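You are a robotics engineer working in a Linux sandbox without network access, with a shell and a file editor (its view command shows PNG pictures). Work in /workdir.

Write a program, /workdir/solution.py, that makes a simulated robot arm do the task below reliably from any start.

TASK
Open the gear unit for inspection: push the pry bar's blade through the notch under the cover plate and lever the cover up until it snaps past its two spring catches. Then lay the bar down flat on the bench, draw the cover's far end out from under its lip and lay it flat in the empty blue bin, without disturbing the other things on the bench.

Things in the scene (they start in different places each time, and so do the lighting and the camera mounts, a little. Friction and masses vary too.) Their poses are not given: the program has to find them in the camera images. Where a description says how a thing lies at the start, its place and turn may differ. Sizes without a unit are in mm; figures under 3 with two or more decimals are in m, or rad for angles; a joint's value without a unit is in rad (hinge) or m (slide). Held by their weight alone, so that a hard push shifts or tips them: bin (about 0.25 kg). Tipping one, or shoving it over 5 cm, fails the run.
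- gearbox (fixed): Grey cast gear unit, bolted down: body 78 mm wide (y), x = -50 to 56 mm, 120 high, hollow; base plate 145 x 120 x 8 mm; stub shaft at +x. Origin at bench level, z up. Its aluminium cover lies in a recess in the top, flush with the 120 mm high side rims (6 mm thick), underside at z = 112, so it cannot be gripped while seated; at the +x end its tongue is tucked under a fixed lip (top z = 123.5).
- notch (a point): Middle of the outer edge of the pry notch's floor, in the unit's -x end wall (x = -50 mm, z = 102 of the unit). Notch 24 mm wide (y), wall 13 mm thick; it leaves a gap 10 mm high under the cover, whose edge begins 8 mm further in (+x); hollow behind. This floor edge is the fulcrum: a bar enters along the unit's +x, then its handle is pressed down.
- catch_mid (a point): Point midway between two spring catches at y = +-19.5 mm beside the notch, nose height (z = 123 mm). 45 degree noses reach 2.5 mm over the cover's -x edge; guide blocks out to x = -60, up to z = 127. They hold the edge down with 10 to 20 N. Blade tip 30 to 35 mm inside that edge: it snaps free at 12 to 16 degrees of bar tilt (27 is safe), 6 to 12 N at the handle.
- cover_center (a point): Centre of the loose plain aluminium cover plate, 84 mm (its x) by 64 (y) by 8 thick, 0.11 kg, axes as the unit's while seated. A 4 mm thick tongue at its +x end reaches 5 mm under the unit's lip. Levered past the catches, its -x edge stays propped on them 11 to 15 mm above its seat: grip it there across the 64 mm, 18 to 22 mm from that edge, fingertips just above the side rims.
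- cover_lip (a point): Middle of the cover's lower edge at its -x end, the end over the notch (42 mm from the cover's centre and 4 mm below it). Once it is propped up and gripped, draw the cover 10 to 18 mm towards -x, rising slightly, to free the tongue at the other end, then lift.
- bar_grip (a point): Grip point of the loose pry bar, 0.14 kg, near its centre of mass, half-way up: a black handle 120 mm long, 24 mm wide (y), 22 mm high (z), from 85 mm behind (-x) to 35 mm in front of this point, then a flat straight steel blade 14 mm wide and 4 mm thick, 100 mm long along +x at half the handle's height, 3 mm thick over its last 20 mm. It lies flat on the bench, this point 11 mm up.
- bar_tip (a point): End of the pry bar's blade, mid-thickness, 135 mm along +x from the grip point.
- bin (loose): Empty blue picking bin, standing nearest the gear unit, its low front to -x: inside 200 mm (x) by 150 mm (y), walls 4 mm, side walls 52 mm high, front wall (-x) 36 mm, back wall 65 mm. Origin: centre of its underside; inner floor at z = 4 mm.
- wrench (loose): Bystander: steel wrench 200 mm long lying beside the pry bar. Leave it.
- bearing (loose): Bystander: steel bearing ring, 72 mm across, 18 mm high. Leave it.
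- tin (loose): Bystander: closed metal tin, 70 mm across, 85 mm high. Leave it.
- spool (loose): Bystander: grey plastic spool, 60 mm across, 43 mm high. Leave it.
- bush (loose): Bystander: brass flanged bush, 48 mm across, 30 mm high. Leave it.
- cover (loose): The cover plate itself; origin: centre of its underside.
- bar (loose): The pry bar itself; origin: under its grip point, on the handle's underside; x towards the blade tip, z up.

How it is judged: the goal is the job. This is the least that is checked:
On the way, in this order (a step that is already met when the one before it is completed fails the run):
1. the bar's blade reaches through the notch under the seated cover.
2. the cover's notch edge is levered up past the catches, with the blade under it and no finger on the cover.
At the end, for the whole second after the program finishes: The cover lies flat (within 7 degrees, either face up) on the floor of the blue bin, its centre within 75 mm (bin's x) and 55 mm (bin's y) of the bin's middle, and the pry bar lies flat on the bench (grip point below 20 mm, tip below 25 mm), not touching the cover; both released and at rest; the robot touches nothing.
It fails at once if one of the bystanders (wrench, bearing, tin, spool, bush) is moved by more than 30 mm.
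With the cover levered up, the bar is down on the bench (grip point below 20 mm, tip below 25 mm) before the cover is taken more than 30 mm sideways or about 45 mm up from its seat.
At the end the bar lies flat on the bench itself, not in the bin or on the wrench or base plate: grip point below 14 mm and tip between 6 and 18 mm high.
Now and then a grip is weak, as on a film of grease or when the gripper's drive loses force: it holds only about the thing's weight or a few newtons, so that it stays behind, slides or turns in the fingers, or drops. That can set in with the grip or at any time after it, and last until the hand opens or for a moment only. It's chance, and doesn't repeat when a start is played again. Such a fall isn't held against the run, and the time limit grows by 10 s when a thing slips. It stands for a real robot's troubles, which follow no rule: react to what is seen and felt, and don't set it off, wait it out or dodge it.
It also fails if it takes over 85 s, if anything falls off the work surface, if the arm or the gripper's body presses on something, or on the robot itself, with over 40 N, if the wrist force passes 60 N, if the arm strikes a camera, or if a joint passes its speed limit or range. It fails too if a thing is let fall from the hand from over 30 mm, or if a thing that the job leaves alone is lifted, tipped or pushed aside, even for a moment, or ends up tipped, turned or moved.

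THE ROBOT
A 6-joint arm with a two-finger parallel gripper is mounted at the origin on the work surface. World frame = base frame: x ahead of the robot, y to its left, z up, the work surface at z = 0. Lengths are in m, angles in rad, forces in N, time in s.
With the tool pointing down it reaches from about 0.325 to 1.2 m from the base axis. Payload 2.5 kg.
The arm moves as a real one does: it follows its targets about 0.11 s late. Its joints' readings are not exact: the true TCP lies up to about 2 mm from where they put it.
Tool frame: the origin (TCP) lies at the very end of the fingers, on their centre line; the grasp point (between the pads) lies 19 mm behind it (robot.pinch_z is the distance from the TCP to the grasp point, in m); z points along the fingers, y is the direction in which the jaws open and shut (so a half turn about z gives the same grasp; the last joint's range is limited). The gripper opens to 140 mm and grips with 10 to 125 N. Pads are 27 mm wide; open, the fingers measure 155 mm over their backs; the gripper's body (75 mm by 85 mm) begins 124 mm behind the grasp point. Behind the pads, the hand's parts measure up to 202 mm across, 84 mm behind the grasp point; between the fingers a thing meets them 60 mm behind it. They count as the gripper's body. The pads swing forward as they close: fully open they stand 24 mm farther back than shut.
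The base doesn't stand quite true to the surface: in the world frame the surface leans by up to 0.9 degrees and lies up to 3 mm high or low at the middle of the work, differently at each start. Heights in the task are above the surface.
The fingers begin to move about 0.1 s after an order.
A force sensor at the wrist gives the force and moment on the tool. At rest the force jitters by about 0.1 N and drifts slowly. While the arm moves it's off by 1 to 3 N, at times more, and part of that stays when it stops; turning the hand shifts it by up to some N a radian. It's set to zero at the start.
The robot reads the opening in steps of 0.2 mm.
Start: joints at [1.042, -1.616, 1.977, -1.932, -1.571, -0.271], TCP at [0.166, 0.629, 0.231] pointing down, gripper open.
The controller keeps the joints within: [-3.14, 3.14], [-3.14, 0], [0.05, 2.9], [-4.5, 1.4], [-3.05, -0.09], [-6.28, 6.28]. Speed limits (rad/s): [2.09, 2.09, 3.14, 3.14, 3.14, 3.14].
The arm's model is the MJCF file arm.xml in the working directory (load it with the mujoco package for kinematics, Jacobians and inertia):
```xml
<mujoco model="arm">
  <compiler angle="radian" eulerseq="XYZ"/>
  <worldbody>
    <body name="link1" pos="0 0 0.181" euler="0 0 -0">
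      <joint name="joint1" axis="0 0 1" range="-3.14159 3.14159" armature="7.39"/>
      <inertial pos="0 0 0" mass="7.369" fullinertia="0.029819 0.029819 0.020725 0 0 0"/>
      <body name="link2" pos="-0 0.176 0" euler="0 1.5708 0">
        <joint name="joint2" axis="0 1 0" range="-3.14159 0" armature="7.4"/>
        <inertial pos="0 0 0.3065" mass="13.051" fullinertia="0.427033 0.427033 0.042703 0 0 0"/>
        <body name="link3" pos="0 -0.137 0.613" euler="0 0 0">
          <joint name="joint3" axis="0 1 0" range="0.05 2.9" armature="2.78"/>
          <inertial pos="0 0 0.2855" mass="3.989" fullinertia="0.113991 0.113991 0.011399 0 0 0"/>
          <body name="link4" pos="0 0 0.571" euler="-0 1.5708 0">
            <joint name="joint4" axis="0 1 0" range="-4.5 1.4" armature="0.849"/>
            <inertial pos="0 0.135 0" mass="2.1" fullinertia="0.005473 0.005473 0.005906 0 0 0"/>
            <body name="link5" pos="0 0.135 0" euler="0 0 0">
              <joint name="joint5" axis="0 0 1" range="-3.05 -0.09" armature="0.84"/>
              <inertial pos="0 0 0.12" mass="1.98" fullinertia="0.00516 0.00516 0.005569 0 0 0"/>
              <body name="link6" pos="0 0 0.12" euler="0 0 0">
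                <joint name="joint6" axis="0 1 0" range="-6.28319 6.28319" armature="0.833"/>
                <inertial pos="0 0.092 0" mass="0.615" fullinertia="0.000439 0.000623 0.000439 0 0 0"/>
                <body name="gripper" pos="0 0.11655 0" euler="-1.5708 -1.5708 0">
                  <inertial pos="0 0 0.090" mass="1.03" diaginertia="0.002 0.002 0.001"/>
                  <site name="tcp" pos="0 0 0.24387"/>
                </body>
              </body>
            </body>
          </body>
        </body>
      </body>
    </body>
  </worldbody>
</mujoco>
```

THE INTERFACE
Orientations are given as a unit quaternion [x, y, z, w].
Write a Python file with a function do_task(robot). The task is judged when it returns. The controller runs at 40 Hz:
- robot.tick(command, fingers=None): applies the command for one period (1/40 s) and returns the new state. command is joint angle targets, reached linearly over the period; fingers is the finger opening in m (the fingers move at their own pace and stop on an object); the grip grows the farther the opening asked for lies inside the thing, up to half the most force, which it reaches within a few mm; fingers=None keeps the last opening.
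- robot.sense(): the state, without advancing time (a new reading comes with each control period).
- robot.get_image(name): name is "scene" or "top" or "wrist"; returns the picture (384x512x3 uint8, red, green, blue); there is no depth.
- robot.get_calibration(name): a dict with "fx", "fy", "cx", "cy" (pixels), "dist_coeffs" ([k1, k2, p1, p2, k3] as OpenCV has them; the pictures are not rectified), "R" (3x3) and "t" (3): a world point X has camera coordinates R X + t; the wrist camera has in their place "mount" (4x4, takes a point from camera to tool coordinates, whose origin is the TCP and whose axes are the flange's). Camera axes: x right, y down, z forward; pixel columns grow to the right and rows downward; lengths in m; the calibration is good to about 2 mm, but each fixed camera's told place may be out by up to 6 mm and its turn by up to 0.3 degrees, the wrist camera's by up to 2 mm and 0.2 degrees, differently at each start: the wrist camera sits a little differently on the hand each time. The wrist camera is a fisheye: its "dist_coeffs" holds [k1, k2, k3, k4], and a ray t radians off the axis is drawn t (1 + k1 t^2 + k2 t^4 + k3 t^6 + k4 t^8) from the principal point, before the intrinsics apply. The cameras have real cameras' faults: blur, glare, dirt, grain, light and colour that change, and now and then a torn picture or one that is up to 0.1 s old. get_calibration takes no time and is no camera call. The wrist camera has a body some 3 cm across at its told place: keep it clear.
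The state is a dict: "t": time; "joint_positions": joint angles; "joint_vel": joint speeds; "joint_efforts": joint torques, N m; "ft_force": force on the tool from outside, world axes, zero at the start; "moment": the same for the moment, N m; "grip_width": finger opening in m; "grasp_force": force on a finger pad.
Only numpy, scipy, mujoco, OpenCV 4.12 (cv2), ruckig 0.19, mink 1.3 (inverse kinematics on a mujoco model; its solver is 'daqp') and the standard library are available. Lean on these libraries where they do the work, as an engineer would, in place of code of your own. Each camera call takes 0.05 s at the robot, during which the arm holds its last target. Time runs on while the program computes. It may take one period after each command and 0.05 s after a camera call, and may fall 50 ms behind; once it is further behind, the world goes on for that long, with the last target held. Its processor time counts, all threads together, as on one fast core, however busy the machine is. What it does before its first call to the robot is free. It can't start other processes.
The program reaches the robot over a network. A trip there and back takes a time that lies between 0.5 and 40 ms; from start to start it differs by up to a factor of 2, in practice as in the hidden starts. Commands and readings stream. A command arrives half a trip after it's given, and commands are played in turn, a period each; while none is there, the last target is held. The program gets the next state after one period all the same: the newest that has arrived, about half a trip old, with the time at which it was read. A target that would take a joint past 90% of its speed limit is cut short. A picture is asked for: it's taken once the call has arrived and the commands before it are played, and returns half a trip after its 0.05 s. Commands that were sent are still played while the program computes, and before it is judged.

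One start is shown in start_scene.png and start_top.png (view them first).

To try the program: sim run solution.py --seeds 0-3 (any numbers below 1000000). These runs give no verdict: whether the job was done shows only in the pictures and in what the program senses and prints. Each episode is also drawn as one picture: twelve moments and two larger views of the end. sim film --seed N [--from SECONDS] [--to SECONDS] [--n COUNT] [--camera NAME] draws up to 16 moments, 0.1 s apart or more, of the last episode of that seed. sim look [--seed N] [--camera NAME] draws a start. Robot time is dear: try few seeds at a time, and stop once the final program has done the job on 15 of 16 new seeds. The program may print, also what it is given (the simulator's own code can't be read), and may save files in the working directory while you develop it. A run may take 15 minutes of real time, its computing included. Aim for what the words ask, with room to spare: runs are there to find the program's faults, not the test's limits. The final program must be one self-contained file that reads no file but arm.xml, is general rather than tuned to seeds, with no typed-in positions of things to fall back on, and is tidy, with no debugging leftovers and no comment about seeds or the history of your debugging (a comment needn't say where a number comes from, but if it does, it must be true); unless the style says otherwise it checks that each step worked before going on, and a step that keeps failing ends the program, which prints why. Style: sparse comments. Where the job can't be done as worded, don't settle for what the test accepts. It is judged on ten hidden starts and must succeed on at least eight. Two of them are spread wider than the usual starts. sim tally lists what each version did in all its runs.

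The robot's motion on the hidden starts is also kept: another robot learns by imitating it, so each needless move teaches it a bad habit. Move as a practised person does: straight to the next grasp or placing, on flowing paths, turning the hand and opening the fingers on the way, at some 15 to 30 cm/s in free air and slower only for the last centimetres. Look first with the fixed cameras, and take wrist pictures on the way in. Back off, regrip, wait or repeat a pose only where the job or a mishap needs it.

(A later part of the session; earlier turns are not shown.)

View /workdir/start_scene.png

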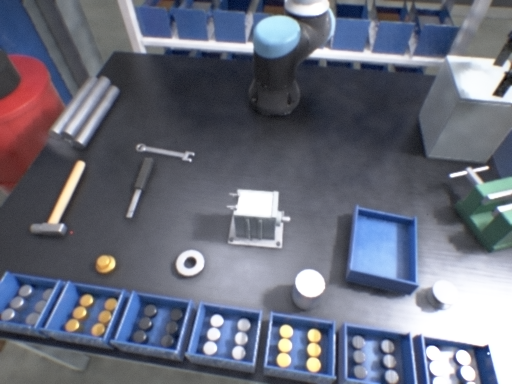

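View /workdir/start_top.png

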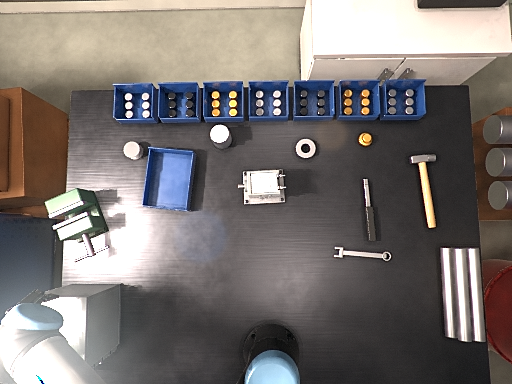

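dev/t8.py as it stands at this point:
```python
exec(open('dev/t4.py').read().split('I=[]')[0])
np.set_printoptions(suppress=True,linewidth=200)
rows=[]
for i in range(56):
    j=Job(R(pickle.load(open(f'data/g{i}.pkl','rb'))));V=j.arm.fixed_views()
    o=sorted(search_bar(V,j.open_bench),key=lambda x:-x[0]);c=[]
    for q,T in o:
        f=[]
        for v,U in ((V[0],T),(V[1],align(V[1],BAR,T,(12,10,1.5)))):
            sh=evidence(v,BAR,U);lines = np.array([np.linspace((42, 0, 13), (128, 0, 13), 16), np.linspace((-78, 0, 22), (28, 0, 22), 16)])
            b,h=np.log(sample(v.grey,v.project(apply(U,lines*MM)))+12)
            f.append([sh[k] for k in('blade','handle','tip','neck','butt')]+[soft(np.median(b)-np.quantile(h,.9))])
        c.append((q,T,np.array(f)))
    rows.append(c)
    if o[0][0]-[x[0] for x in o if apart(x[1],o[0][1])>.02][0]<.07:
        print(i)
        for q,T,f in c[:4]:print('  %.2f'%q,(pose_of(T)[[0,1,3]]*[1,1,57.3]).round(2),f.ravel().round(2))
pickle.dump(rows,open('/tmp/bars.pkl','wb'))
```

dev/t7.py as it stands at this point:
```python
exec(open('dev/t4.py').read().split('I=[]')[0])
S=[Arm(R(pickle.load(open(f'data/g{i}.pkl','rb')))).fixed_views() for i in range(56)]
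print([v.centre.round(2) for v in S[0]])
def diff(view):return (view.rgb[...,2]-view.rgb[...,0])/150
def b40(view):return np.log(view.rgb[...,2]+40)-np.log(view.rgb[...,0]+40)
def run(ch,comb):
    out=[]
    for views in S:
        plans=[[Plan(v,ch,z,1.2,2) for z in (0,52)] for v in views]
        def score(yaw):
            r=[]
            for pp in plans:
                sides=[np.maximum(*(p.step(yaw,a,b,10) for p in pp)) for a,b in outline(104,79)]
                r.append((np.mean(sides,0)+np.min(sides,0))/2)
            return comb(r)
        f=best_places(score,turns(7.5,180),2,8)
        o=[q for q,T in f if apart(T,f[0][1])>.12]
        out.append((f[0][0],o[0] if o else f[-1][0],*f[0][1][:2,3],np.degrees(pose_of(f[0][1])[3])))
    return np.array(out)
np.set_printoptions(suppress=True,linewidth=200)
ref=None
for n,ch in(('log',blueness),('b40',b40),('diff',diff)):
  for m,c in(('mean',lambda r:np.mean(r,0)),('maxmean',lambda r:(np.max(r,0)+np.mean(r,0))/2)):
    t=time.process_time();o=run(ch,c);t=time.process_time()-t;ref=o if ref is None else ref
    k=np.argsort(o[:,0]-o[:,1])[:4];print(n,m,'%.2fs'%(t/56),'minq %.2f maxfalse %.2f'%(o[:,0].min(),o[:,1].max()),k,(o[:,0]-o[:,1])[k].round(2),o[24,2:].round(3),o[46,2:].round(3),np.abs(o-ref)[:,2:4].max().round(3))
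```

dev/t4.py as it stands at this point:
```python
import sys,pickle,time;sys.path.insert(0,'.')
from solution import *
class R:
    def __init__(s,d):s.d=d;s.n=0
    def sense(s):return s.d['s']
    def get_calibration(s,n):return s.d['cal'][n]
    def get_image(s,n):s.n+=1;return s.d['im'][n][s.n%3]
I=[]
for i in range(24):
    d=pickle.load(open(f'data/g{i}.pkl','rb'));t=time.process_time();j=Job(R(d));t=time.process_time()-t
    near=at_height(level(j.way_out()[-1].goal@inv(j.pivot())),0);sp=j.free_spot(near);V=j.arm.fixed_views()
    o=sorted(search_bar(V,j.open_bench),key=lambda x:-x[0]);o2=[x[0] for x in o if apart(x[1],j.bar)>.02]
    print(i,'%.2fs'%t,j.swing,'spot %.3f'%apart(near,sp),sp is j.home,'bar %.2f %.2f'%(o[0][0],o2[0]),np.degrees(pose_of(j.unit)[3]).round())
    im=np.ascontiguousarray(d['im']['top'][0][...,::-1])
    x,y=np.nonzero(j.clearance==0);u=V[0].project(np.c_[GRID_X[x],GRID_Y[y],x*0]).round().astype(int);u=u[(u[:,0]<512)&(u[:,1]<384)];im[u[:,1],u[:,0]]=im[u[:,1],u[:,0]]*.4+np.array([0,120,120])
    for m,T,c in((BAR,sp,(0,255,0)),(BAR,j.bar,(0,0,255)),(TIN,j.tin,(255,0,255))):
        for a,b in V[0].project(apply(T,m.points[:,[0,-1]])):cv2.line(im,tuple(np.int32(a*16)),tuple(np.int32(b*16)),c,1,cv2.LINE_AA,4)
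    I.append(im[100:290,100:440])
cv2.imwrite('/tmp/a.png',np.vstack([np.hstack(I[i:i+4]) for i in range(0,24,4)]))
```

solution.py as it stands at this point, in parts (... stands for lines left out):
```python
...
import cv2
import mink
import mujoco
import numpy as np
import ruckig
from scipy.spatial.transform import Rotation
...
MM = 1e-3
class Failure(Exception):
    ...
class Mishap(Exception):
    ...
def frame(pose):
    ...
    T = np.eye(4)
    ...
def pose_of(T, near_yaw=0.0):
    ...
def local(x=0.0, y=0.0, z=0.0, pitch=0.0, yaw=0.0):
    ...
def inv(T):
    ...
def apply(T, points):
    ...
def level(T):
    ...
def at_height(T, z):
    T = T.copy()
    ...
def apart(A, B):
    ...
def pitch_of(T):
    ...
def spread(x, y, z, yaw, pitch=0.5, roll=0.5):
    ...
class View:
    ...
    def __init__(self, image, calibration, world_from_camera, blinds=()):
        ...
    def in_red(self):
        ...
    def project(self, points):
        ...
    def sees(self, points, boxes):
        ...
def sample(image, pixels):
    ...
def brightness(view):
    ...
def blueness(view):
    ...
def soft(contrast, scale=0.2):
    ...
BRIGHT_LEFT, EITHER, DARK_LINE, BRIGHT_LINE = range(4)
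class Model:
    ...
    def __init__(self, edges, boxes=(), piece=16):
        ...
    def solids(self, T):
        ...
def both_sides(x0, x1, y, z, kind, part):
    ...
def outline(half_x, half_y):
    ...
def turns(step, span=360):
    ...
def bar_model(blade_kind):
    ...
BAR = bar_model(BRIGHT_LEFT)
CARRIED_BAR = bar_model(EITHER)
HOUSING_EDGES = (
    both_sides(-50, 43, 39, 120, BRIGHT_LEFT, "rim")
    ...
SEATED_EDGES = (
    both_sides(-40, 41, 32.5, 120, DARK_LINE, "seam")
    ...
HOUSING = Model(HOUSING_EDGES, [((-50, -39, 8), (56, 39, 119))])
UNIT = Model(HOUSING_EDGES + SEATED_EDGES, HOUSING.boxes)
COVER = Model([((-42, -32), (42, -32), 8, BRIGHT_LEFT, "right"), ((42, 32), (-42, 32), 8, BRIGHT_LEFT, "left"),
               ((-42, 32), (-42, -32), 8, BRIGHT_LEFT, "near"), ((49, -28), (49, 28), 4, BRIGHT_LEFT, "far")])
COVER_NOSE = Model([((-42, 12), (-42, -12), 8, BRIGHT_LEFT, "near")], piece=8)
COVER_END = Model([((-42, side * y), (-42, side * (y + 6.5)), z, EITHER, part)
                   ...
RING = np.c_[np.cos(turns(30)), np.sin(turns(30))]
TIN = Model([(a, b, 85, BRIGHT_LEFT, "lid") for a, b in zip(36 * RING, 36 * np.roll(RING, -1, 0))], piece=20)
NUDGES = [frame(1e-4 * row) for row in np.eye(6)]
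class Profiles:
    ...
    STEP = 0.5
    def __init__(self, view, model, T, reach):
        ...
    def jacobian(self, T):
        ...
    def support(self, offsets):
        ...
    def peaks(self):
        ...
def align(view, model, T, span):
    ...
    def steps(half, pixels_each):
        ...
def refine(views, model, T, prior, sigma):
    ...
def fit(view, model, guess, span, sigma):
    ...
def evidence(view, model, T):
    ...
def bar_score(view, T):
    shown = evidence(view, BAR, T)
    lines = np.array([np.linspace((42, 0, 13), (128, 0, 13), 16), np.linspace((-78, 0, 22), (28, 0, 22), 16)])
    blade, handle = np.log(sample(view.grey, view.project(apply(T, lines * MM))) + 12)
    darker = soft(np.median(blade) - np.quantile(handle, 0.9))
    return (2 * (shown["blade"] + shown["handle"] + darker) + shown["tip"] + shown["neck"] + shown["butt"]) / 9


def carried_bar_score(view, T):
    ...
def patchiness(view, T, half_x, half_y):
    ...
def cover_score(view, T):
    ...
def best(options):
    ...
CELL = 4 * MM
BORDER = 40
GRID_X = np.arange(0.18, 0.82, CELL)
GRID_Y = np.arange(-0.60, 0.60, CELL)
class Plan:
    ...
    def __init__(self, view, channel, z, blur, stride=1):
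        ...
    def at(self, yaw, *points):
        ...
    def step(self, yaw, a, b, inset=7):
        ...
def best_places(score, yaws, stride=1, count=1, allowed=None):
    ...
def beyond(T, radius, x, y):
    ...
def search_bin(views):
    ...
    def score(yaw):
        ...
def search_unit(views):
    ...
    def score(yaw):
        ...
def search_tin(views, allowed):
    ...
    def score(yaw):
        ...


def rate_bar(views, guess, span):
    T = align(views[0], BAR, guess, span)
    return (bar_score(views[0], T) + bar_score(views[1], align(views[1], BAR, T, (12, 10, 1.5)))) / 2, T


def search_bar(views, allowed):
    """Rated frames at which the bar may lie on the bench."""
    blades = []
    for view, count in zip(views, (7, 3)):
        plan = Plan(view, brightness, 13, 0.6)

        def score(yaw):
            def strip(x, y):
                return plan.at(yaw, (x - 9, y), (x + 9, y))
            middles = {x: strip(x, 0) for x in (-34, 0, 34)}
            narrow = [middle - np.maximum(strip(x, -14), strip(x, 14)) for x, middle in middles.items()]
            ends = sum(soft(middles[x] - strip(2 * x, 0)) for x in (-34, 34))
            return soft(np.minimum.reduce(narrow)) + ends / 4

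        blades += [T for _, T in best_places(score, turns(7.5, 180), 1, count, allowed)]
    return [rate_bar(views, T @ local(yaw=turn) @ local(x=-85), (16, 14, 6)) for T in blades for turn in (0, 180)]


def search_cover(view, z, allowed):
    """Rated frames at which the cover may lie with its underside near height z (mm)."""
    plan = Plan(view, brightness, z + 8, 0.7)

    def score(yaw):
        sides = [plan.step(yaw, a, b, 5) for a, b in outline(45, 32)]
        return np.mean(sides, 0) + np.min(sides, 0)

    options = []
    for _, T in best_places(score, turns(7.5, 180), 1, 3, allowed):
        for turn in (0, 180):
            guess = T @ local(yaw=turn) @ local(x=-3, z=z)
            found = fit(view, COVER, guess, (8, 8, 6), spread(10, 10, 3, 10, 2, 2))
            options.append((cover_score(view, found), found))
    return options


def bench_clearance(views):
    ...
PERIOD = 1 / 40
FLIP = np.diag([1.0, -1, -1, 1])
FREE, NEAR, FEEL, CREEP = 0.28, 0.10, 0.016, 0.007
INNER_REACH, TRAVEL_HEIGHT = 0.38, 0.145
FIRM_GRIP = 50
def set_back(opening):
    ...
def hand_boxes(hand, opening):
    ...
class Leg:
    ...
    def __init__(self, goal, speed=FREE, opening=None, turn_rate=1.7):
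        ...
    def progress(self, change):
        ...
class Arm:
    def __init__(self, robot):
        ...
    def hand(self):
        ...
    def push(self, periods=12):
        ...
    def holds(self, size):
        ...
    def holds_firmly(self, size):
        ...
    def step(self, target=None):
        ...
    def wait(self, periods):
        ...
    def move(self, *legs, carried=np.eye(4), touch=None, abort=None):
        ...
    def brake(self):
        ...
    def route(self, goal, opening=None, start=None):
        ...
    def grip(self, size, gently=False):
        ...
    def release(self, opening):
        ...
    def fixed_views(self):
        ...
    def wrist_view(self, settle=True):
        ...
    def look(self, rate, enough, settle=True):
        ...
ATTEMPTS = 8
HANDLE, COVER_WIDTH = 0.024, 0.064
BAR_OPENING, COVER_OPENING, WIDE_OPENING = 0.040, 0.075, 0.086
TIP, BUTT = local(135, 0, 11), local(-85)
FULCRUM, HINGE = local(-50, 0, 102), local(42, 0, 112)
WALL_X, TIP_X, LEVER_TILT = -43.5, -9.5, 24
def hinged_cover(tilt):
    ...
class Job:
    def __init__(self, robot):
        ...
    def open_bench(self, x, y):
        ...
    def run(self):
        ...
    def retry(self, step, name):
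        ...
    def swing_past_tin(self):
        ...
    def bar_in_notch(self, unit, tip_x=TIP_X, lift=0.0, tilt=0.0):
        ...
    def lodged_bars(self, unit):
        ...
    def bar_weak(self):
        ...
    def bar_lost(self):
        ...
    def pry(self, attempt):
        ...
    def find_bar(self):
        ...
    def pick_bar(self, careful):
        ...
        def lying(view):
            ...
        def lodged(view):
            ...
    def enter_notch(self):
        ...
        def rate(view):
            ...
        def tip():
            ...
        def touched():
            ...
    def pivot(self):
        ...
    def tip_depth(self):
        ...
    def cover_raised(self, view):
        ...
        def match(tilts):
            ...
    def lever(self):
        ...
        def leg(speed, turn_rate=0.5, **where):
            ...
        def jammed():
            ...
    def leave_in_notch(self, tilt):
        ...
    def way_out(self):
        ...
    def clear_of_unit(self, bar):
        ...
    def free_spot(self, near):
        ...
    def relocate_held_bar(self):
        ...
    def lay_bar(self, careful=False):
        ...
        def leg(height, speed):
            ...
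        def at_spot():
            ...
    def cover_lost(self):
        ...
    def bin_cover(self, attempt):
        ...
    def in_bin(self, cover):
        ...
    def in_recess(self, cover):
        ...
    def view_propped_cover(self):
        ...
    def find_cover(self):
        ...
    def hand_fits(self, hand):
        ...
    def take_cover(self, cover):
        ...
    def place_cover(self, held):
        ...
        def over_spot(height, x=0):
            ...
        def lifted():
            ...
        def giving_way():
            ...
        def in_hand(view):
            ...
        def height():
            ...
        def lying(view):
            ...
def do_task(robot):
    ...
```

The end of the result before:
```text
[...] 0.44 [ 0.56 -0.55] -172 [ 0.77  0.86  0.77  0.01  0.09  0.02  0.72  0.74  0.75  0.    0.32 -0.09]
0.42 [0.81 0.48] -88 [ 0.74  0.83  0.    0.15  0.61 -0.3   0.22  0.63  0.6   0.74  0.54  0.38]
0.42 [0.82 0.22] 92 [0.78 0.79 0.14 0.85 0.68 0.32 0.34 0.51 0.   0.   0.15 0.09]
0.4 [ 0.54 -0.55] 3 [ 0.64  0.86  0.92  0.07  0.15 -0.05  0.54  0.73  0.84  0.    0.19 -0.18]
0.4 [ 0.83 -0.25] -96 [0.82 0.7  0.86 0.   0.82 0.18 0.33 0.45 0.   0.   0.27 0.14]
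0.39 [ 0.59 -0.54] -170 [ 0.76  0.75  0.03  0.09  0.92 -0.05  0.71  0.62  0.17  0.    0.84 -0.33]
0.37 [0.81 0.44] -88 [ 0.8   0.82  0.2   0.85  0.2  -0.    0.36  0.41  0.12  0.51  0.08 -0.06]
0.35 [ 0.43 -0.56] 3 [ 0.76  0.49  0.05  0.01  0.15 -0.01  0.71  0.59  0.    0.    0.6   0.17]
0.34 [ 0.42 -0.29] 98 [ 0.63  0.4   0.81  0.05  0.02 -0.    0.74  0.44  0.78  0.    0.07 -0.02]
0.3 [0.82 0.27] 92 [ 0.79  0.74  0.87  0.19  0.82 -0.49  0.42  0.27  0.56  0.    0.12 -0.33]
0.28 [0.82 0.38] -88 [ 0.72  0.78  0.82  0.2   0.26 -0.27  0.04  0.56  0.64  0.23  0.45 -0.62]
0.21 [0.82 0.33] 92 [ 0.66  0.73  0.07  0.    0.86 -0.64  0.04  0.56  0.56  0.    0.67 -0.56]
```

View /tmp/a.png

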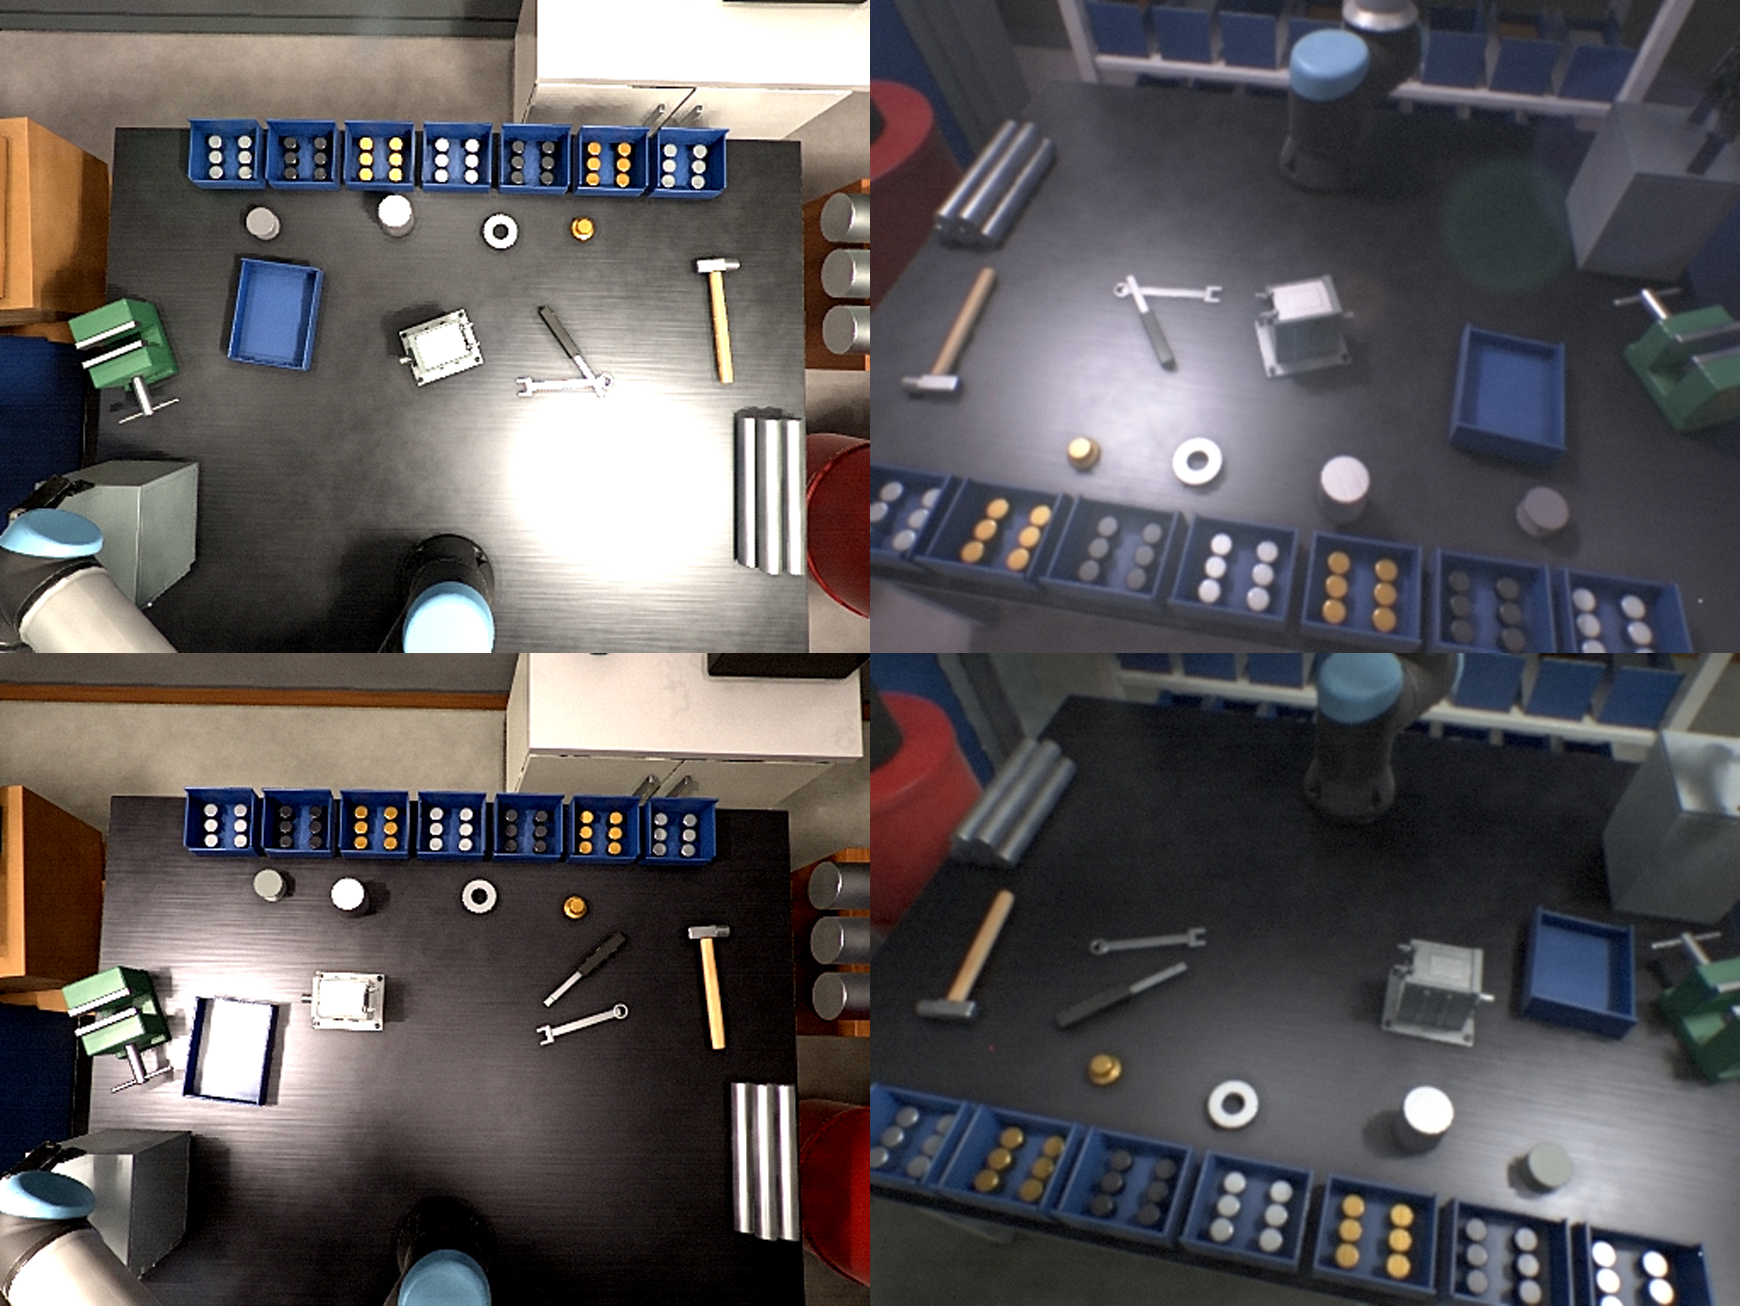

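```bash
cd /workdir && python - <<'E'
s=open('solution.py').read()
a=s.index('def search_bar(');b=s.index('def search_cover(')
s=s[:a]+'''def search_strips(view, z, half_length, half_width, sign, count, allowed):
    """Frames of the strips of this size (mm) that are brightest (sign 1) or darkest (-1) for their place."""
    plan = Plan(view, brightness, z, 0.6)
    end, beside = 0.7 * half_length, half_width + 7

    def score(yaw):
        def strip(x, y):
            return sign * plan.at(yaw, (x - 9, y), (x + 9, y))
        middles = {x: strip(x, 0) for x in (-end, 0, end)}
        narrow = [middle - np.maximum(strip(x, -beside), strip(x, beside)) for x, middle in middles.items()]
        ends = sum(soft(middles[x] - strip(2 * x, 0)) for x in (-end, end))
        return soft(np.minimum.reduce(narrow)) + ends / 4

    return [T @ local(yaw=turn) for _, T in best_places(score, turns(7.5, 180), 1, count, allowed) for turn in (0, 180)]


def search_bar(views, allowed):
    """Rated frames at which the bar may lie: the blade shows on a dark bench, the handle in glare."""
    guesses = []
    for view, count in zip(views, (6, 3)):
        guesses += [T @ local(x=-85) for T in search_strips(view, 13, 50, 7, 1, count, allowed)]
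        guesses += [T @ local(x=25) for T in search_strips(view, 20, 60, 14, -1, 3, allowed)]
    return [rate_bar(views, guess, (16, 14, 6)) for guess in guesses]


'''+s[b:]
a='''    return (2 * (shown["blade"] + shown["handle"] + darker) + shown["tip"] + shown["neck"] + shown["butt"]) / 9
'''
assert a in s
open('solution.py','w').write(s)
E
python dev/t8.py | grep -A2 -x 44
cat > dev/t9.py <<'E'
import pickle,numpy as np
np.set_printoptions(suppress=True,linewidth=200)
R=pickle.load(open('/tmp/bars.pkl','rb'))
def sc(f,w,m):return np.mean(f@w/sum(w))*(1-m)+m*np.mean(np.min(f[:,[0,1,5]],1))
truth=[max(c,key=lambda x:sc(x[2],[2,4,1,1,1,2],.3))[1] for c in R]
for w,m in(([2,2,1,1,1,2],0),([2,4,1,1,1,2],0),([2,2,1,1,1,2],.3),([2,2,1,1,1,2],.5),([2,4,1,1,1,2],.3)):
    t=[];fl=[]
    for c,T0 in zip(R,truth):
        ok=[np.linalg.norm(T[:2,3]-T0[:2,3])<.02 and T[:3,0]@T0[:3,0]>.9 for q,T,f in c];s=np.array([sc(f,w,m) for q,T,f in c]);ok=np.array(ok)
        t.append(s[ok].max());fl.append(s[~ok].max())
    t,fl=np.array(t),np.array(fl);k=np.argsort(t-fl)[:5];print(w,m,'min true %.2f max false %.2f'%(t.min(),fl.max()),k,(t-fl)[k].round(2))
E
python dev/t9.py
cat > dev/t7.py <<'E'
exec(open('dev/t4.py').read().split('I=[]')[0])
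S=[Arm(R(pickle.load(open(f'data/g{i}.pkl','rb')))).fixed_views() for i in range(56)]
def b40(view):return np.log(view.rgb[...,2]+40)-np.log(view.rgb[...,0]+40)
def run(ch,comb,mode):
    out=[]
    for views in S:
        plans=[[Plan(v,ch,z,1.2,2) for z in (0,45)] for v in views]
        def score(yaw):
            r=[]
            for lo,hi in plans:
                if mode==0:
                    sides=[np.maximum(lo.step(yaw,a,b,10),hi.step(yaw,a,b,10)) for a,b in outline(104,79)]
                    inside=np.min([hi.at(yaw,(x,y)) for x in(-80,-40,0,40,80) for y in(-55,0,55)],0)
                    out_=np.mean([hi.at(yaw,p) for p in((150,0),(-150,0),(0,125),(0,-125))],0)
                    r.append((np.mean(sides,0)+np.min(sides,0)+2*np.maximum(soft(inside-out_),0))/4)
                else:
                    inside=np.min([hi.at(yaw,(x,y)) for x in(-88,-44,0,44,88) for y in(-63,0,63)],0)
                    outs=[np.minimum(*(p.at(yaw,*(np.linspace(a,b,7)[1::2])) for p in(lo,hi))) for a,b in outline(118,93)]
                    sides=[np.maximum(soft(inside-o),0) for o in outs]
                    r.append((np.mean(sides,0)+np.min(sides,0))/2 if mode==1 else (np.mean(sides,0)+np.min(sides,0)+np.mean([hi.step(yaw,a,b,10) for a,b in outline(104,79)],0))/3)
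            return comb(r)
        f=best_places(score,turns(7.5,180),2,10)
        o=[q for q,T in f if apart(T,f[0][1])>.12]
        out.append((f[0][0],o[0] if o else f[-1][0],*f[0][1][:2,3],np.degrees(pose_of(f[0][1])[3])))
    return np.array(out)
np.set_printoptions(suppress=True,linewidth=200)
old=np.array([pose_of(search_bin(v))[[0,1,3]] for v in S]);good=np.ones(56,bool);good[[24,46]]=0
for n,ch in(('log',blueness),('b40',b40)):
 for mode in(0,1,2):
  for m,c in(('mean',lambda r:np.mean(r,0)),):
    t=time.process_time();o=run(ch,c,mode);t=time.process_time()-t
    k=np.argsort(o[:,0]-o[:,1])[:4];print(n,mode,'%.2fs'%(t/56),'minq %.2f maxfalse %.2f'%(o[:,0].min(),o[:,1].max()),k,(o[:,0]-o[:,1])[k].round(2),o[24,2:].round(3),o[46,2:].round(3),np.abs(o[:,2:4]-old[:,:2])[good].max().round(3),np.abs((o[:,4]-np.degrees(old[:,2])+90)%180-90)[good].max())
E
python dev/t7.py
```

```text
44
  0.63 [   0.5    -0.23 -144.51] [0.63 0.78 0.24 0.82 0.78 0.74 0.72 0.44 0.75 0.   0.67 0.71]
  0.57 [ 0.67 -0.64 95.51] [0.83 0.3  0.92 0.   0.85 0.84 0.74 0.13 0.81 0.46 0.   0.8 ]
[2, 2, 1, 1, 1, 2] 0 min true 0.63 max false 0.73 [52 47 48 44 15] [0.03 0.04 0.04 0.05 0.06]
[2, 4, 1, 1, 1, 2] 0 min true 0.62 max false 0.70 [45 44 39 53  9] [0.03 0.04 0.04 0.04 0.05]
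[2, 2, 1, 1, 1, 2] 0.3 min true 0.60 max false 0.67 [ 9 48 19 36 44] [0.05 0.06 0.06 0.07 0.07]
[2, 2, 1, 1, 1, 2] 0.5 min true 0.57 max false 0.67 [ 9 19 48 36 53] [0.04 0.06 0.06 0.06 0.07]
[2, 4, 1, 1, 1, 2] 0.3 min true 0.59 max false 0.67 [ 9 44 53 48 36] [0.04 0.05 0.05 0.06 0.06]
log 0 0.37s minq 0.42 maxfalse 0.44 [18  9  5 24] [0.06 0.07 0.09 0.1 ] [0.396 0.448 0.   ] [0.524 0.368 7.5  ] 0.016 15.0
log 1 0.26s minq 0.22 maxfalse 0.19 [ 0  9 14 18] [0.07 0.09 0.11 0.13] [  0.396   0.448 172.5  ] [0.524 0.376 7.5  ] 0.016 15.0
log 2 0.40s minq 0.30 maxfalse 0.28 [ 9  0 14  5] [0.09 0.11 0.15 0.17] [  0.396   0.448 172.5  ] [0.524 0.376 7.5  ] 0.008 15.0
b40 0 0.34s minq 0.37 maxfalse 0.37 [18  9 24  5] [0.05 0.09 0.09 0.09] [0.396 0.448 0.   ] [0.524 0.368 7.5  ] 0.016 15.0
b40 1 0.30s minq 0.20 maxfalse 0.16 [ 0  9 14 18] [0.07 0.09 0.11 0.15] [  0.396   0.448 172.5  ] [0.524 0.376 7.5  ] 0.016 15.0
b40 2 0.38s minq 0.28 maxfalse 0.24 [ 9  0 14 47] [0.1  0.1  0.14 0.16] [  0.396   0.448 172.5  ] [0.524 0.376 7.5  ] 0.008 15.0
```

```bash
cd /workdir && cat >> dev/t9.py <<'E'
w,m=[2,2,1,1,1,2],.3
L=[]
for i,(c,T0) in enumerate(zip(R,truth)):
    bad=[(sc(f,w,m),T,f) for q,T,f in c if not(np.linalg.norm(T[:2,3]-T0[:2,3])<.02 and T[:3,0]@T0[:3,0]>.9)]
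    s,T,f=max(bad,key=lambda x:x[0]);ft=max(c,key=lambda x:sc(x[2],w,m))[2];L.append((sc(ft,w,m)-s,i,s,T,f,ft,T0))
for d,i,s,T,f,ft,T0 in sorted(L,key=lambda x:x[0])[:12]:print(i,round(d,2),T[:2,3].round(2),round(np.degrees(np.arctan2(T[1,0],T[0,0]))),f.ravel().round(2),'true',T0[:2,3].round(2),ft.ravel().round(2))
E
python dev/t9.py | tail -12
python - <<'E'
s=open('/workdir/dev/t7.py').read().split("np.set_printoptions")[0].replace("out.append((f[0][0],","F=[T for q,T in f if apart(T,f[0][1])>.12];F=F[0] if F else f[-1][1];out.append((*F[:2,3],f[0][0],")
import os;os.chdir('/workdir');exec(s)
np.set_printoptions(suppress=True,linewidth=200)
o=run(blueness,lambda r:np.mean(r,0),2);k=np.argsort(o[:,2]-o[:,3])[:10];print(np.c_[k,o[k]].round(2))
E
```

```text
9 0.05 [0.81 0.21] 81 [0.77 0.7  0.73 0.8  0.69 0.61 0.4  0.72 0.73 0.76 0.17 0.73] true [ 0.53 -0.26] [0.82 0.76 0.78 0.64 0.78 0.43 0.85 0.62 0.85 0.78 0.63 0.75]
48 0.06 [ 0.57 -0.29] 174 [0.91 0.74 0.72 0.36 0.45 0.85 0.78 0.62 0.46 0.   0.65 0.72] true [ 0.54 -0.29] [0.9  0.85 0.77 0.9  0.53 0.85 0.78 0.64 0.83 0.   0.37 0.69]
19 0.06 [ 0.38 -0.57] 7 [0.51 0.5  0.03 0.85 0.42 0.72 0.72 0.6  0.24 0.85 0.61 0.81] true [ 0.4  -0.29] [0.87 0.74 0.83 0.77 0.82 0.58 0.81 0.59 0.73 0.   0.46 0.62]
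36 0.07 [ 0.38 -0.58] 6 [0.75 0.37 0.   0.88 0.34 0.78 0.7  0.57 0.22 0.86 0.61 0.86] true [ 0.58 -0.19] [0.83 0.54 0.8  0.83 0.44 0.77 0.84 0.47 0.81 0.82 0.37 0.79]
44 0.07 [ 0.32 -0.58] 7 [0.35 0.85 0.03 0.55 0.47 0.79 0.55 0.59 0.   0.65 0.64 0.74] true [ 0.5  -0.23] [0.63 0.78 0.24 0.82 0.78 0.74 0.72 0.44 0.75 0.   0.67 0.71]
53 0.07 [0.82 0.43] -85 [0.7  0.76 0.52 0.87 0.28 0.67 0.4  0.67 0.65 0.86 0.13 0.59] true [ 0.46 -0.19] [0.66 0.52 0.33 0.8  0.51 0.72 0.85 0.71 0.81 0.75 0.48 0.77]
47 0.08 [ 0.59 -0.31] 86 [0.82 0.66 0.82 0.65 0.86 0.85 0.73 0.47 0.71 0.56 0.67 0.76] true [ 0.5  -0.31] [0.93 0.82 0.92 0.89 0.85 0.82 0.81 0.58 0.76 0.76 0.47 0.69]
31 0.08 [ 0.39 -0.59] 9 [0.8  0.57 0.04 0.92 0.59 0.85 0.65 0.5  0.1  0.82 0.54 0.74] true [ 0.54 -0.28] [0.9  0.75 0.86 0.88 0.85 0.87 0.81 0.49 0.68 0.   0.31 0.77]
32 0.09 [ 0.38 -0.57] 6 [0.79 0.52 0.03 0.91 0.27 0.84 0.76 0.65 0.24 0.89 0.75 0.81] true [ 0.64 -0.19] [0.89 0.8  0.85 0.87 0.81 0.77 0.84 0.58 0.82 0.   0.78 0.8 ]
25 0.09 [ 0.37 -0.58] 9 [0.73 0.72 0.03 0.57 0.47 0.87 0.68 0.46 0.32 0.85 0.62 0.83] true [ 0.52 -0.36] [0.91 0.73 0.88 0.86 0.78 0.83 0.8  0.58 0.77 0.62 0.35 0.69]
10 0.1 [0.81 0.05] -109 [0.6  0.81 0.86 0.57 0.86 0.86 0.5  0.42 0.78 0.   0.49 0.76] true [ 0.69 -0.14] [0.92 0.76 0.89 0.9  0.73 0.84 0.84 0.46 0.79 0.   0.72 0.75]
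15 0.1 [ 0.86 -0.11] 172 [0.66 0.86 0.91 0.8  0.87 0.82 0.46 0.64 0.77 0.   0.74 0.77] true [ 0.44 -0.36] [0.93 0.79 0.92 0.9  0.68 0.78 0.85 0.71 0.82 0.   0.78 0.71]
[[  9.     0.81  -0.42   0.3    0.21   0.47   0.43 172.5 ]
 [  0.     0.8   -0.39   0.33   0.22   0.48   0.45 172.5 ]
 [ 14.     0.8   -0.44   0.39   0.24   0.6    0.39   0.  ]
 [  5.     0.78  -0.4    0.36   0.18   0.54   0.38 172.5 ]
 [ 18.     0.77  -0.39   0.37   0.2    0.47   0.37   0.  ]
 [ 24.     0.78  -0.39   0.41   0.23   0.4    0.45 172.5 ]
 [ 47.     0.81  -0.44   0.44   0.23   0.43   0.46   7.5 ]
 [ 41.     0.72  -0.34   0.45   0.25   0.52   0.45   0.  ]
 [ 46.     0.8   -0.39   0.43   0.23   0.52   0.38   7.5 ]
 [ 25.     0.77  -0.36   0.41   0.2    0.38   0.44   7.5 ]]
```

```bash
cd /workdir && cat > dev/t7.py <<'E'
exec(open('dev/t4.py').read().split('I=[]')[0])
S=[Arm(R(pickle.load(open(f'data/g{i}.pkl','rb')))).fixed_views() for i in range(56)]
def run(ix,iy,ox,oy,w):
    out=[]
    for views in S:
        plans=[Plan(v,blueness,45,1.2,2) for v in views]
        def score(yaw):
            filled=[];edges=[]
            for p in plans:
                inside=np.min([p.at(yaw,(x,y)) for x in np.linspace(-ix,ix,5) for y in(-iy,0,iy)],0)
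                around=np.median([p.at(yaw,q) for q in((ox,0),(-ox,0),(0,oy),(0,-oy))],0)
                filled.append(soft(inside-around));edges+=[p.step(yaw,a,b,10) for a,b in outline(104,79)]
            return w*np.max(filled,0)+(1-w)*np.mean(edges,0)
        f=best_places(score,turns(7.5,180),2,14)
        o=[(q,T) for q,T in f if apart(T,f[0][1])>.12] or f[-1:]
        out.append((f[0][0],o[0][0],*f[0][1][:2,3],np.degrees(pose_of(f[0][1])[3]),*o[0][1][:2,3]))
    return np.array(out)
np.set_printoptions(suppress=True,linewidth=200)
old=np.array([pose_of(search_bin(v))[[0,1,3]] for v in S]);good=np.ones(56,bool);good[[24,46]]=0
for P in((80,55,150,125,.5),(88,63,150,125,.5),(88,63,125,100,.5),(88,63,125,100,.35)):
    t=time.process_time();o=run(*P);t=time.process_time()-t
    k=np.argsort(o[:,0]-o[:,1])[:4];print(P,'%.2fs'%(t/56),'minq %.2f maxfalse %.2f'%(o[:,0].min(),o[:,1].max()),k,(o[:,0]-o[:,1])[k].round(2),o[k[0],5:],o[24,2:5].round(3),o[46,2:5].round(3),np.abs(o[:,2:4]-old[:,:2])[good].max().round(3),np.abs((o[:,4]-np.degrees(old[:,2])+90)%180-90)[good].max())
E
python dev/t7.py
cat > dev/t10.py <<'E'
exec(open('dev/t4.py').read().split('I=[]')[0]);exec(open('dev/t9.py').read().split('for w,m in')[0].replace('R=','RR=').replace('in R]','in RR]'))
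rows=[]
for i,(c,T0) in enumerate(zip(RR,truth)):
    V=Arm(R(pickle.load(open(f'data/g{i}.pkl','rb')))).fixed_views();B=[cv2.GaussianBlur(brightness(v),(0,0),.8) for v in V]
    for q,T,f in c:
        pts=np.array([np.linspace((-80,y,0),(30,y,0),12) for y in(-30,30)])*MM
        g=sample(B[0],V[0].project(apply(T,pts)))
        rows.append((i,np.linalg.norm(T[:2,3]-T0[:2,3])<.04 and T[:3,0]@T0[:3,0]>.9,sc(f,[2,2,1,1,1,2],0),sc(f,[2,2,1,1,1,2],.3),sc(f,[2,3,1,1,1,2],0),np.mean(np.abs(np.diff(g)))*3+np.mean(np.abs(g[0]-g[1])),np.std(g),*T[:2,3]))
A=np.array(rows)
for col in(2,3,4):
 for pc,k in((5,0),(5,.15),(5,.3),(6,.3),(6,.6)):
    s=A[:,col]-k*np.minimum(A[:,pc],1 if pc==5 else .5);t=np.array([s[(A[:,0]==i)&(A[:,1]==1)].max() for i in range(56)]);f=np.array([s[(A[:,0]==i)&(A[:,1]==0)].max() for i in range(56)])
    o=np.argsort(t-f)[:6];print(col,pc,k,'min true %.2f max false %.2f'%(t.min(),f.max()),o,(t-f)[o].round(2))
E
python dev/t10.py
```

```text
(80, 55, 150, 125, 0.5) 0.32s minq 0.48 maxfalse 0.55 [ 0 25 18 46] [0.08 0.08 0.08 0.11] [ 0.78 -0.2 ] [0.396 0.44  7.5  ] [0.548 0.376 7.5  ] 0.008 15.0
(88, 63, 150, 125, 0.5) 0.36s minq 0.51 maxfalse 0.53 [25 18 24 34] [0.06 0.08 0.1  0.11] [ 0.78  -0.376] [  0.404   0.44  172.5  ] [0.54  0.376 7.5  ] 0.008 15.0
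(88, 63, 125, 100, 0.5) 0.31s minq 0.51 maxfalse 0.58 [18  0 25 19] [0.   0.01 0.03 0.05] [ 0.812 -0.192] [  0.396   0.44  172.5  ] [0.54  0.376 7.5  ] 0.664 30.000000000000014
(88, 63, 125, 100, 0.35) 0.34s minq 0.51 maxfalse 0.56 [18 25  0 24] [0.03 0.04 0.04 0.07] [ 0.812 -0.192] [0.404 0.44  7.5  ] [0.54  0.376 7.5  ] 0.008 15.0
2 5 0 min true 0.63 max false 0.73 [52 47 48 44 15 39] [0.03 0.04 0.04 0.05 0.06 0.07]
2 5 0.15 min true 0.60 max false 0.68 [50  8 48 52 44 39] [-0.01  0.    0.02  0.05  0.06  0.06]
2 5 0.3 min true 0.49 max false 0.63 [ 8 50 30 48 29 18] [-0.12 -0.1  -0.01 -0.01 -0.01 -0.01]
2 6 0.3 min true 0.60 max false 0.70 [50 48  8 44 39 47] [0.02 0.03 0.03 0.05 0.05 0.05]
2 6 0.6 min true 0.56 max false 0.66 [ 8 50 48 30 29 18] [-0.06 -0.05  0.01  0.02  0.02  0.02]
3 5 0 min true 0.60 max false 0.67 [ 9 19 36 44 53 47] [0.05 0.06 0.07 0.07 0.07 0.08]
3 5 0.15 min true 0.58 max false 0.58 [ 8 36 44 48 50 19] [0.07 0.09 0.1  0.12 0.12 0.12]
3 5 0.3 min true 0.49 max false 0.54 [ 8 50 30 48 29 18] [-0.05  0.03  0.08  0.09  0.09  0.09]
3 6 0.3 min true 0.57 max false 0.60 [36  8 53 44 19 13] [0.09 0.1  0.1  0.1  0.11 0.12]
3 6 0.6 min true 0.54 max false 0.56 [ 8 50 36 30 48 10] [0.01 0.08 0.1  0.11 0.11 0.12]
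4 5 0 min true 0.63 max false 0.70 [44 53 45 15  9 39] [0.05 0.05 0.05 0.06 0.06 0.06]
4 5 0.15 min true 0.60 max false 0.65 [ 8 50 48 10 45 44] [0.03 0.04 0.05 0.06 0.07 0.08]
4 5 0.3 min true 0.49 max false 0.60 [ 8 50 48 30 29 18] [-0.09 -0.06  0.02  0.03  0.03  0.04]
4 6 0.3 min true 0.59 max false 0.66 [ 8 50 48 10 45 53] [0.06 0.06 0.06 0.07 0.07 0.08]
4 6 0.6 min true 0.55 max false 0.63 [ 8 50 48 10 29 30] [-0.03 -0.01  0.05  0.05  0.06  0.06]
```

```bash
cd /workdir && cat > dev/t7.py <<'E'
exec(open('dev/t4.py').read().split('I=[]')[0])
S=[Arm(R(pickle.load(open(f'data/g{i}.pkl','rb')))).fixed_views() for i in range(56)]
U=[search_unit(v) for v in S]
def run(ix,iy,ox,oy,w,zs):
    out=[]
    for views,u in zip(S,U):
        plans=[[Plan(v,blueness,z,1.2,2) for z in zs] for v in views]
        def score(yaw):
            r=0
            for pp in plans:
                hi=pp[0]
                inside=np.min([hi.at(yaw,(x,y)) for x in np.linspace(-ix,ix,5) for y in(-iy,0,iy)],0)
                sides=[soft(inside-np.min([p.at(yaw,*np.linspace(a,b,7)[1::2]) for p in pp],0)).clip(0) for a,b in outline(ox,oy)]
                r=r+(1-w)*(np.mean(sides,0)+np.min(sides,0))/2+w*np.mean([hi.step(yaw,a,b,10) for a,b in outline(104,79)],0)
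            return r/2
        f=best_places(score,turns(7.5,180),2,14)
        o=[(q,T) for q,T in f if apart(T,f[0][1])>.12] or f[-1:]
        out.append((f[0][0],o[0][0],*f[0][1][:2,3],np.degrees(pose_of(f[0][1])[3]),*o[0][1][:2,3]))
    return np.array(out)
np.set_printoptions(suppress=True,linewidth=200)
old=np.array([pose_of(search_bin(v))[[0,1,3]] for v in S]);good=np.ones(56,bool);good[[24,46]]=0
for P in((80,55,122,97,.33,(45,0)),(72,48,122,97,.33,(45,0)),(80,55,122,97,.2,(45,0)),(80,55,135,110,.3,(45,)),(80,55,150,125,.3,(45,))):
    t=time.process_time();o=run(*P);t=time.process_time()-t
    k=np.argsort(o[:,0]-o[:,1])[:4];print(P,'%.2fs'%(t/56),'minq %.2f maxfalse %.2f'%(o[:,0].min(),o[:,1].max()),k,(o[:,0]-o[:,1])[k].round(2),o[k[0],5:],o[24,2:5].round(3),o[46,2:5].round(3),np.abs(o[:,2:4]-old[:,:2])[good].max().round(3),np.abs((o[:,4]-np.degrees(old[:,2])+90)%180-90)[good].max())
cv2.imwrite('/tmp/a.png',np.vstack([np.hstack([v.rgb[...,::-1] for v in S[i]]+[np.dstack([128+150*blueness(v)]*3) for v in S[i]]) for i in(0,9,14)]))
E
python dev/t7.py
```

View /tmp/a.png

```text
(80, 55, 122, 97, 0.33, (45, 0)) 0.41s minq 0.30 maxfalse 0.27 [ 9  0 18 24] [0.08 0.09 0.15 0.16] [ 0.812 -0.416] [  0.404   0.44  172.5  ] [0.524 0.376 7.5  ] 0.024 15.0
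(72, 48, 122, 97, 0.33, (45, 0)) 0.35s minq 0.28 maxfalse 0.29 [ 9  0  5 24] [0.06 0.09 0.13 0.15] [ 0.812 -0.416] [  0.396   0.448 172.5  ] [0.524 0.376 7.5  ] 0.048 75.00000000000001
(80, 55, 122, 97, 0.2, (45, 0)) 0.38s minq 0.28 maxfalse 0.27 [ 0  9 18  5] [0.06 0.1  0.1  0.12] [ 0.66  -0.432] [  0.404   0.44  172.5  ] [0.524 0.376 7.5  ] 0.024 15.0
(80, 55, 135, 110, 0.3, (45,)) 0.27s minq 0.32 maxfalse 0.23 [ 9  0 18  5] [0.11 0.16 0.16 0.21] [ 0.812 -0.416] [  0.404   0.44  172.5  ] [0.54  0.368 7.5  ] 0.016 15.0
Traceback (most recent call last):
  File "/workdir/dev/t7.py", line 23, in <module>
    t=time.process_time();o=run(*P);t=time.process_time()-t
                            ~~~^^^^
  File "/workdir/dev/t7.py", line 16, in run
    f=best_places(score,turns(7.5,180),2,14)
  File "/workdir/solution.py", line 372, in best_places
    maps = np.array([score(yaw) for yaw in yaws])
                     ~~~~~^^^^^
  File "/workdir/dev/t7.py", line 13, in score
    sides=[soft(inside-np.min([p.at(yaw,*np.linspace(a,b,7)[1::2]) for p in pp],0)).clip(0) for a,b in outline(ox,oy)]
                               ~~~~^^^^^^^^^^^^^^^^^^^^^^^^^^^^^^^
  File "/workdir/solution.py", line 360, in at
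    total = total + self.map[i:i + len(GRID_X):self.stride, j:j + len(GRID_Y):self.stride]
            ~~~~~~^~~~~~~~~~~~~~~~~~~~~~~~~~~~~~~~~~~~~~~~~~~~~~~~~~~~~~~~~~~~~~~~~~~~~~~~
ValueError: operands could not be broadcast together with shapes (79,150) (80,150)
```

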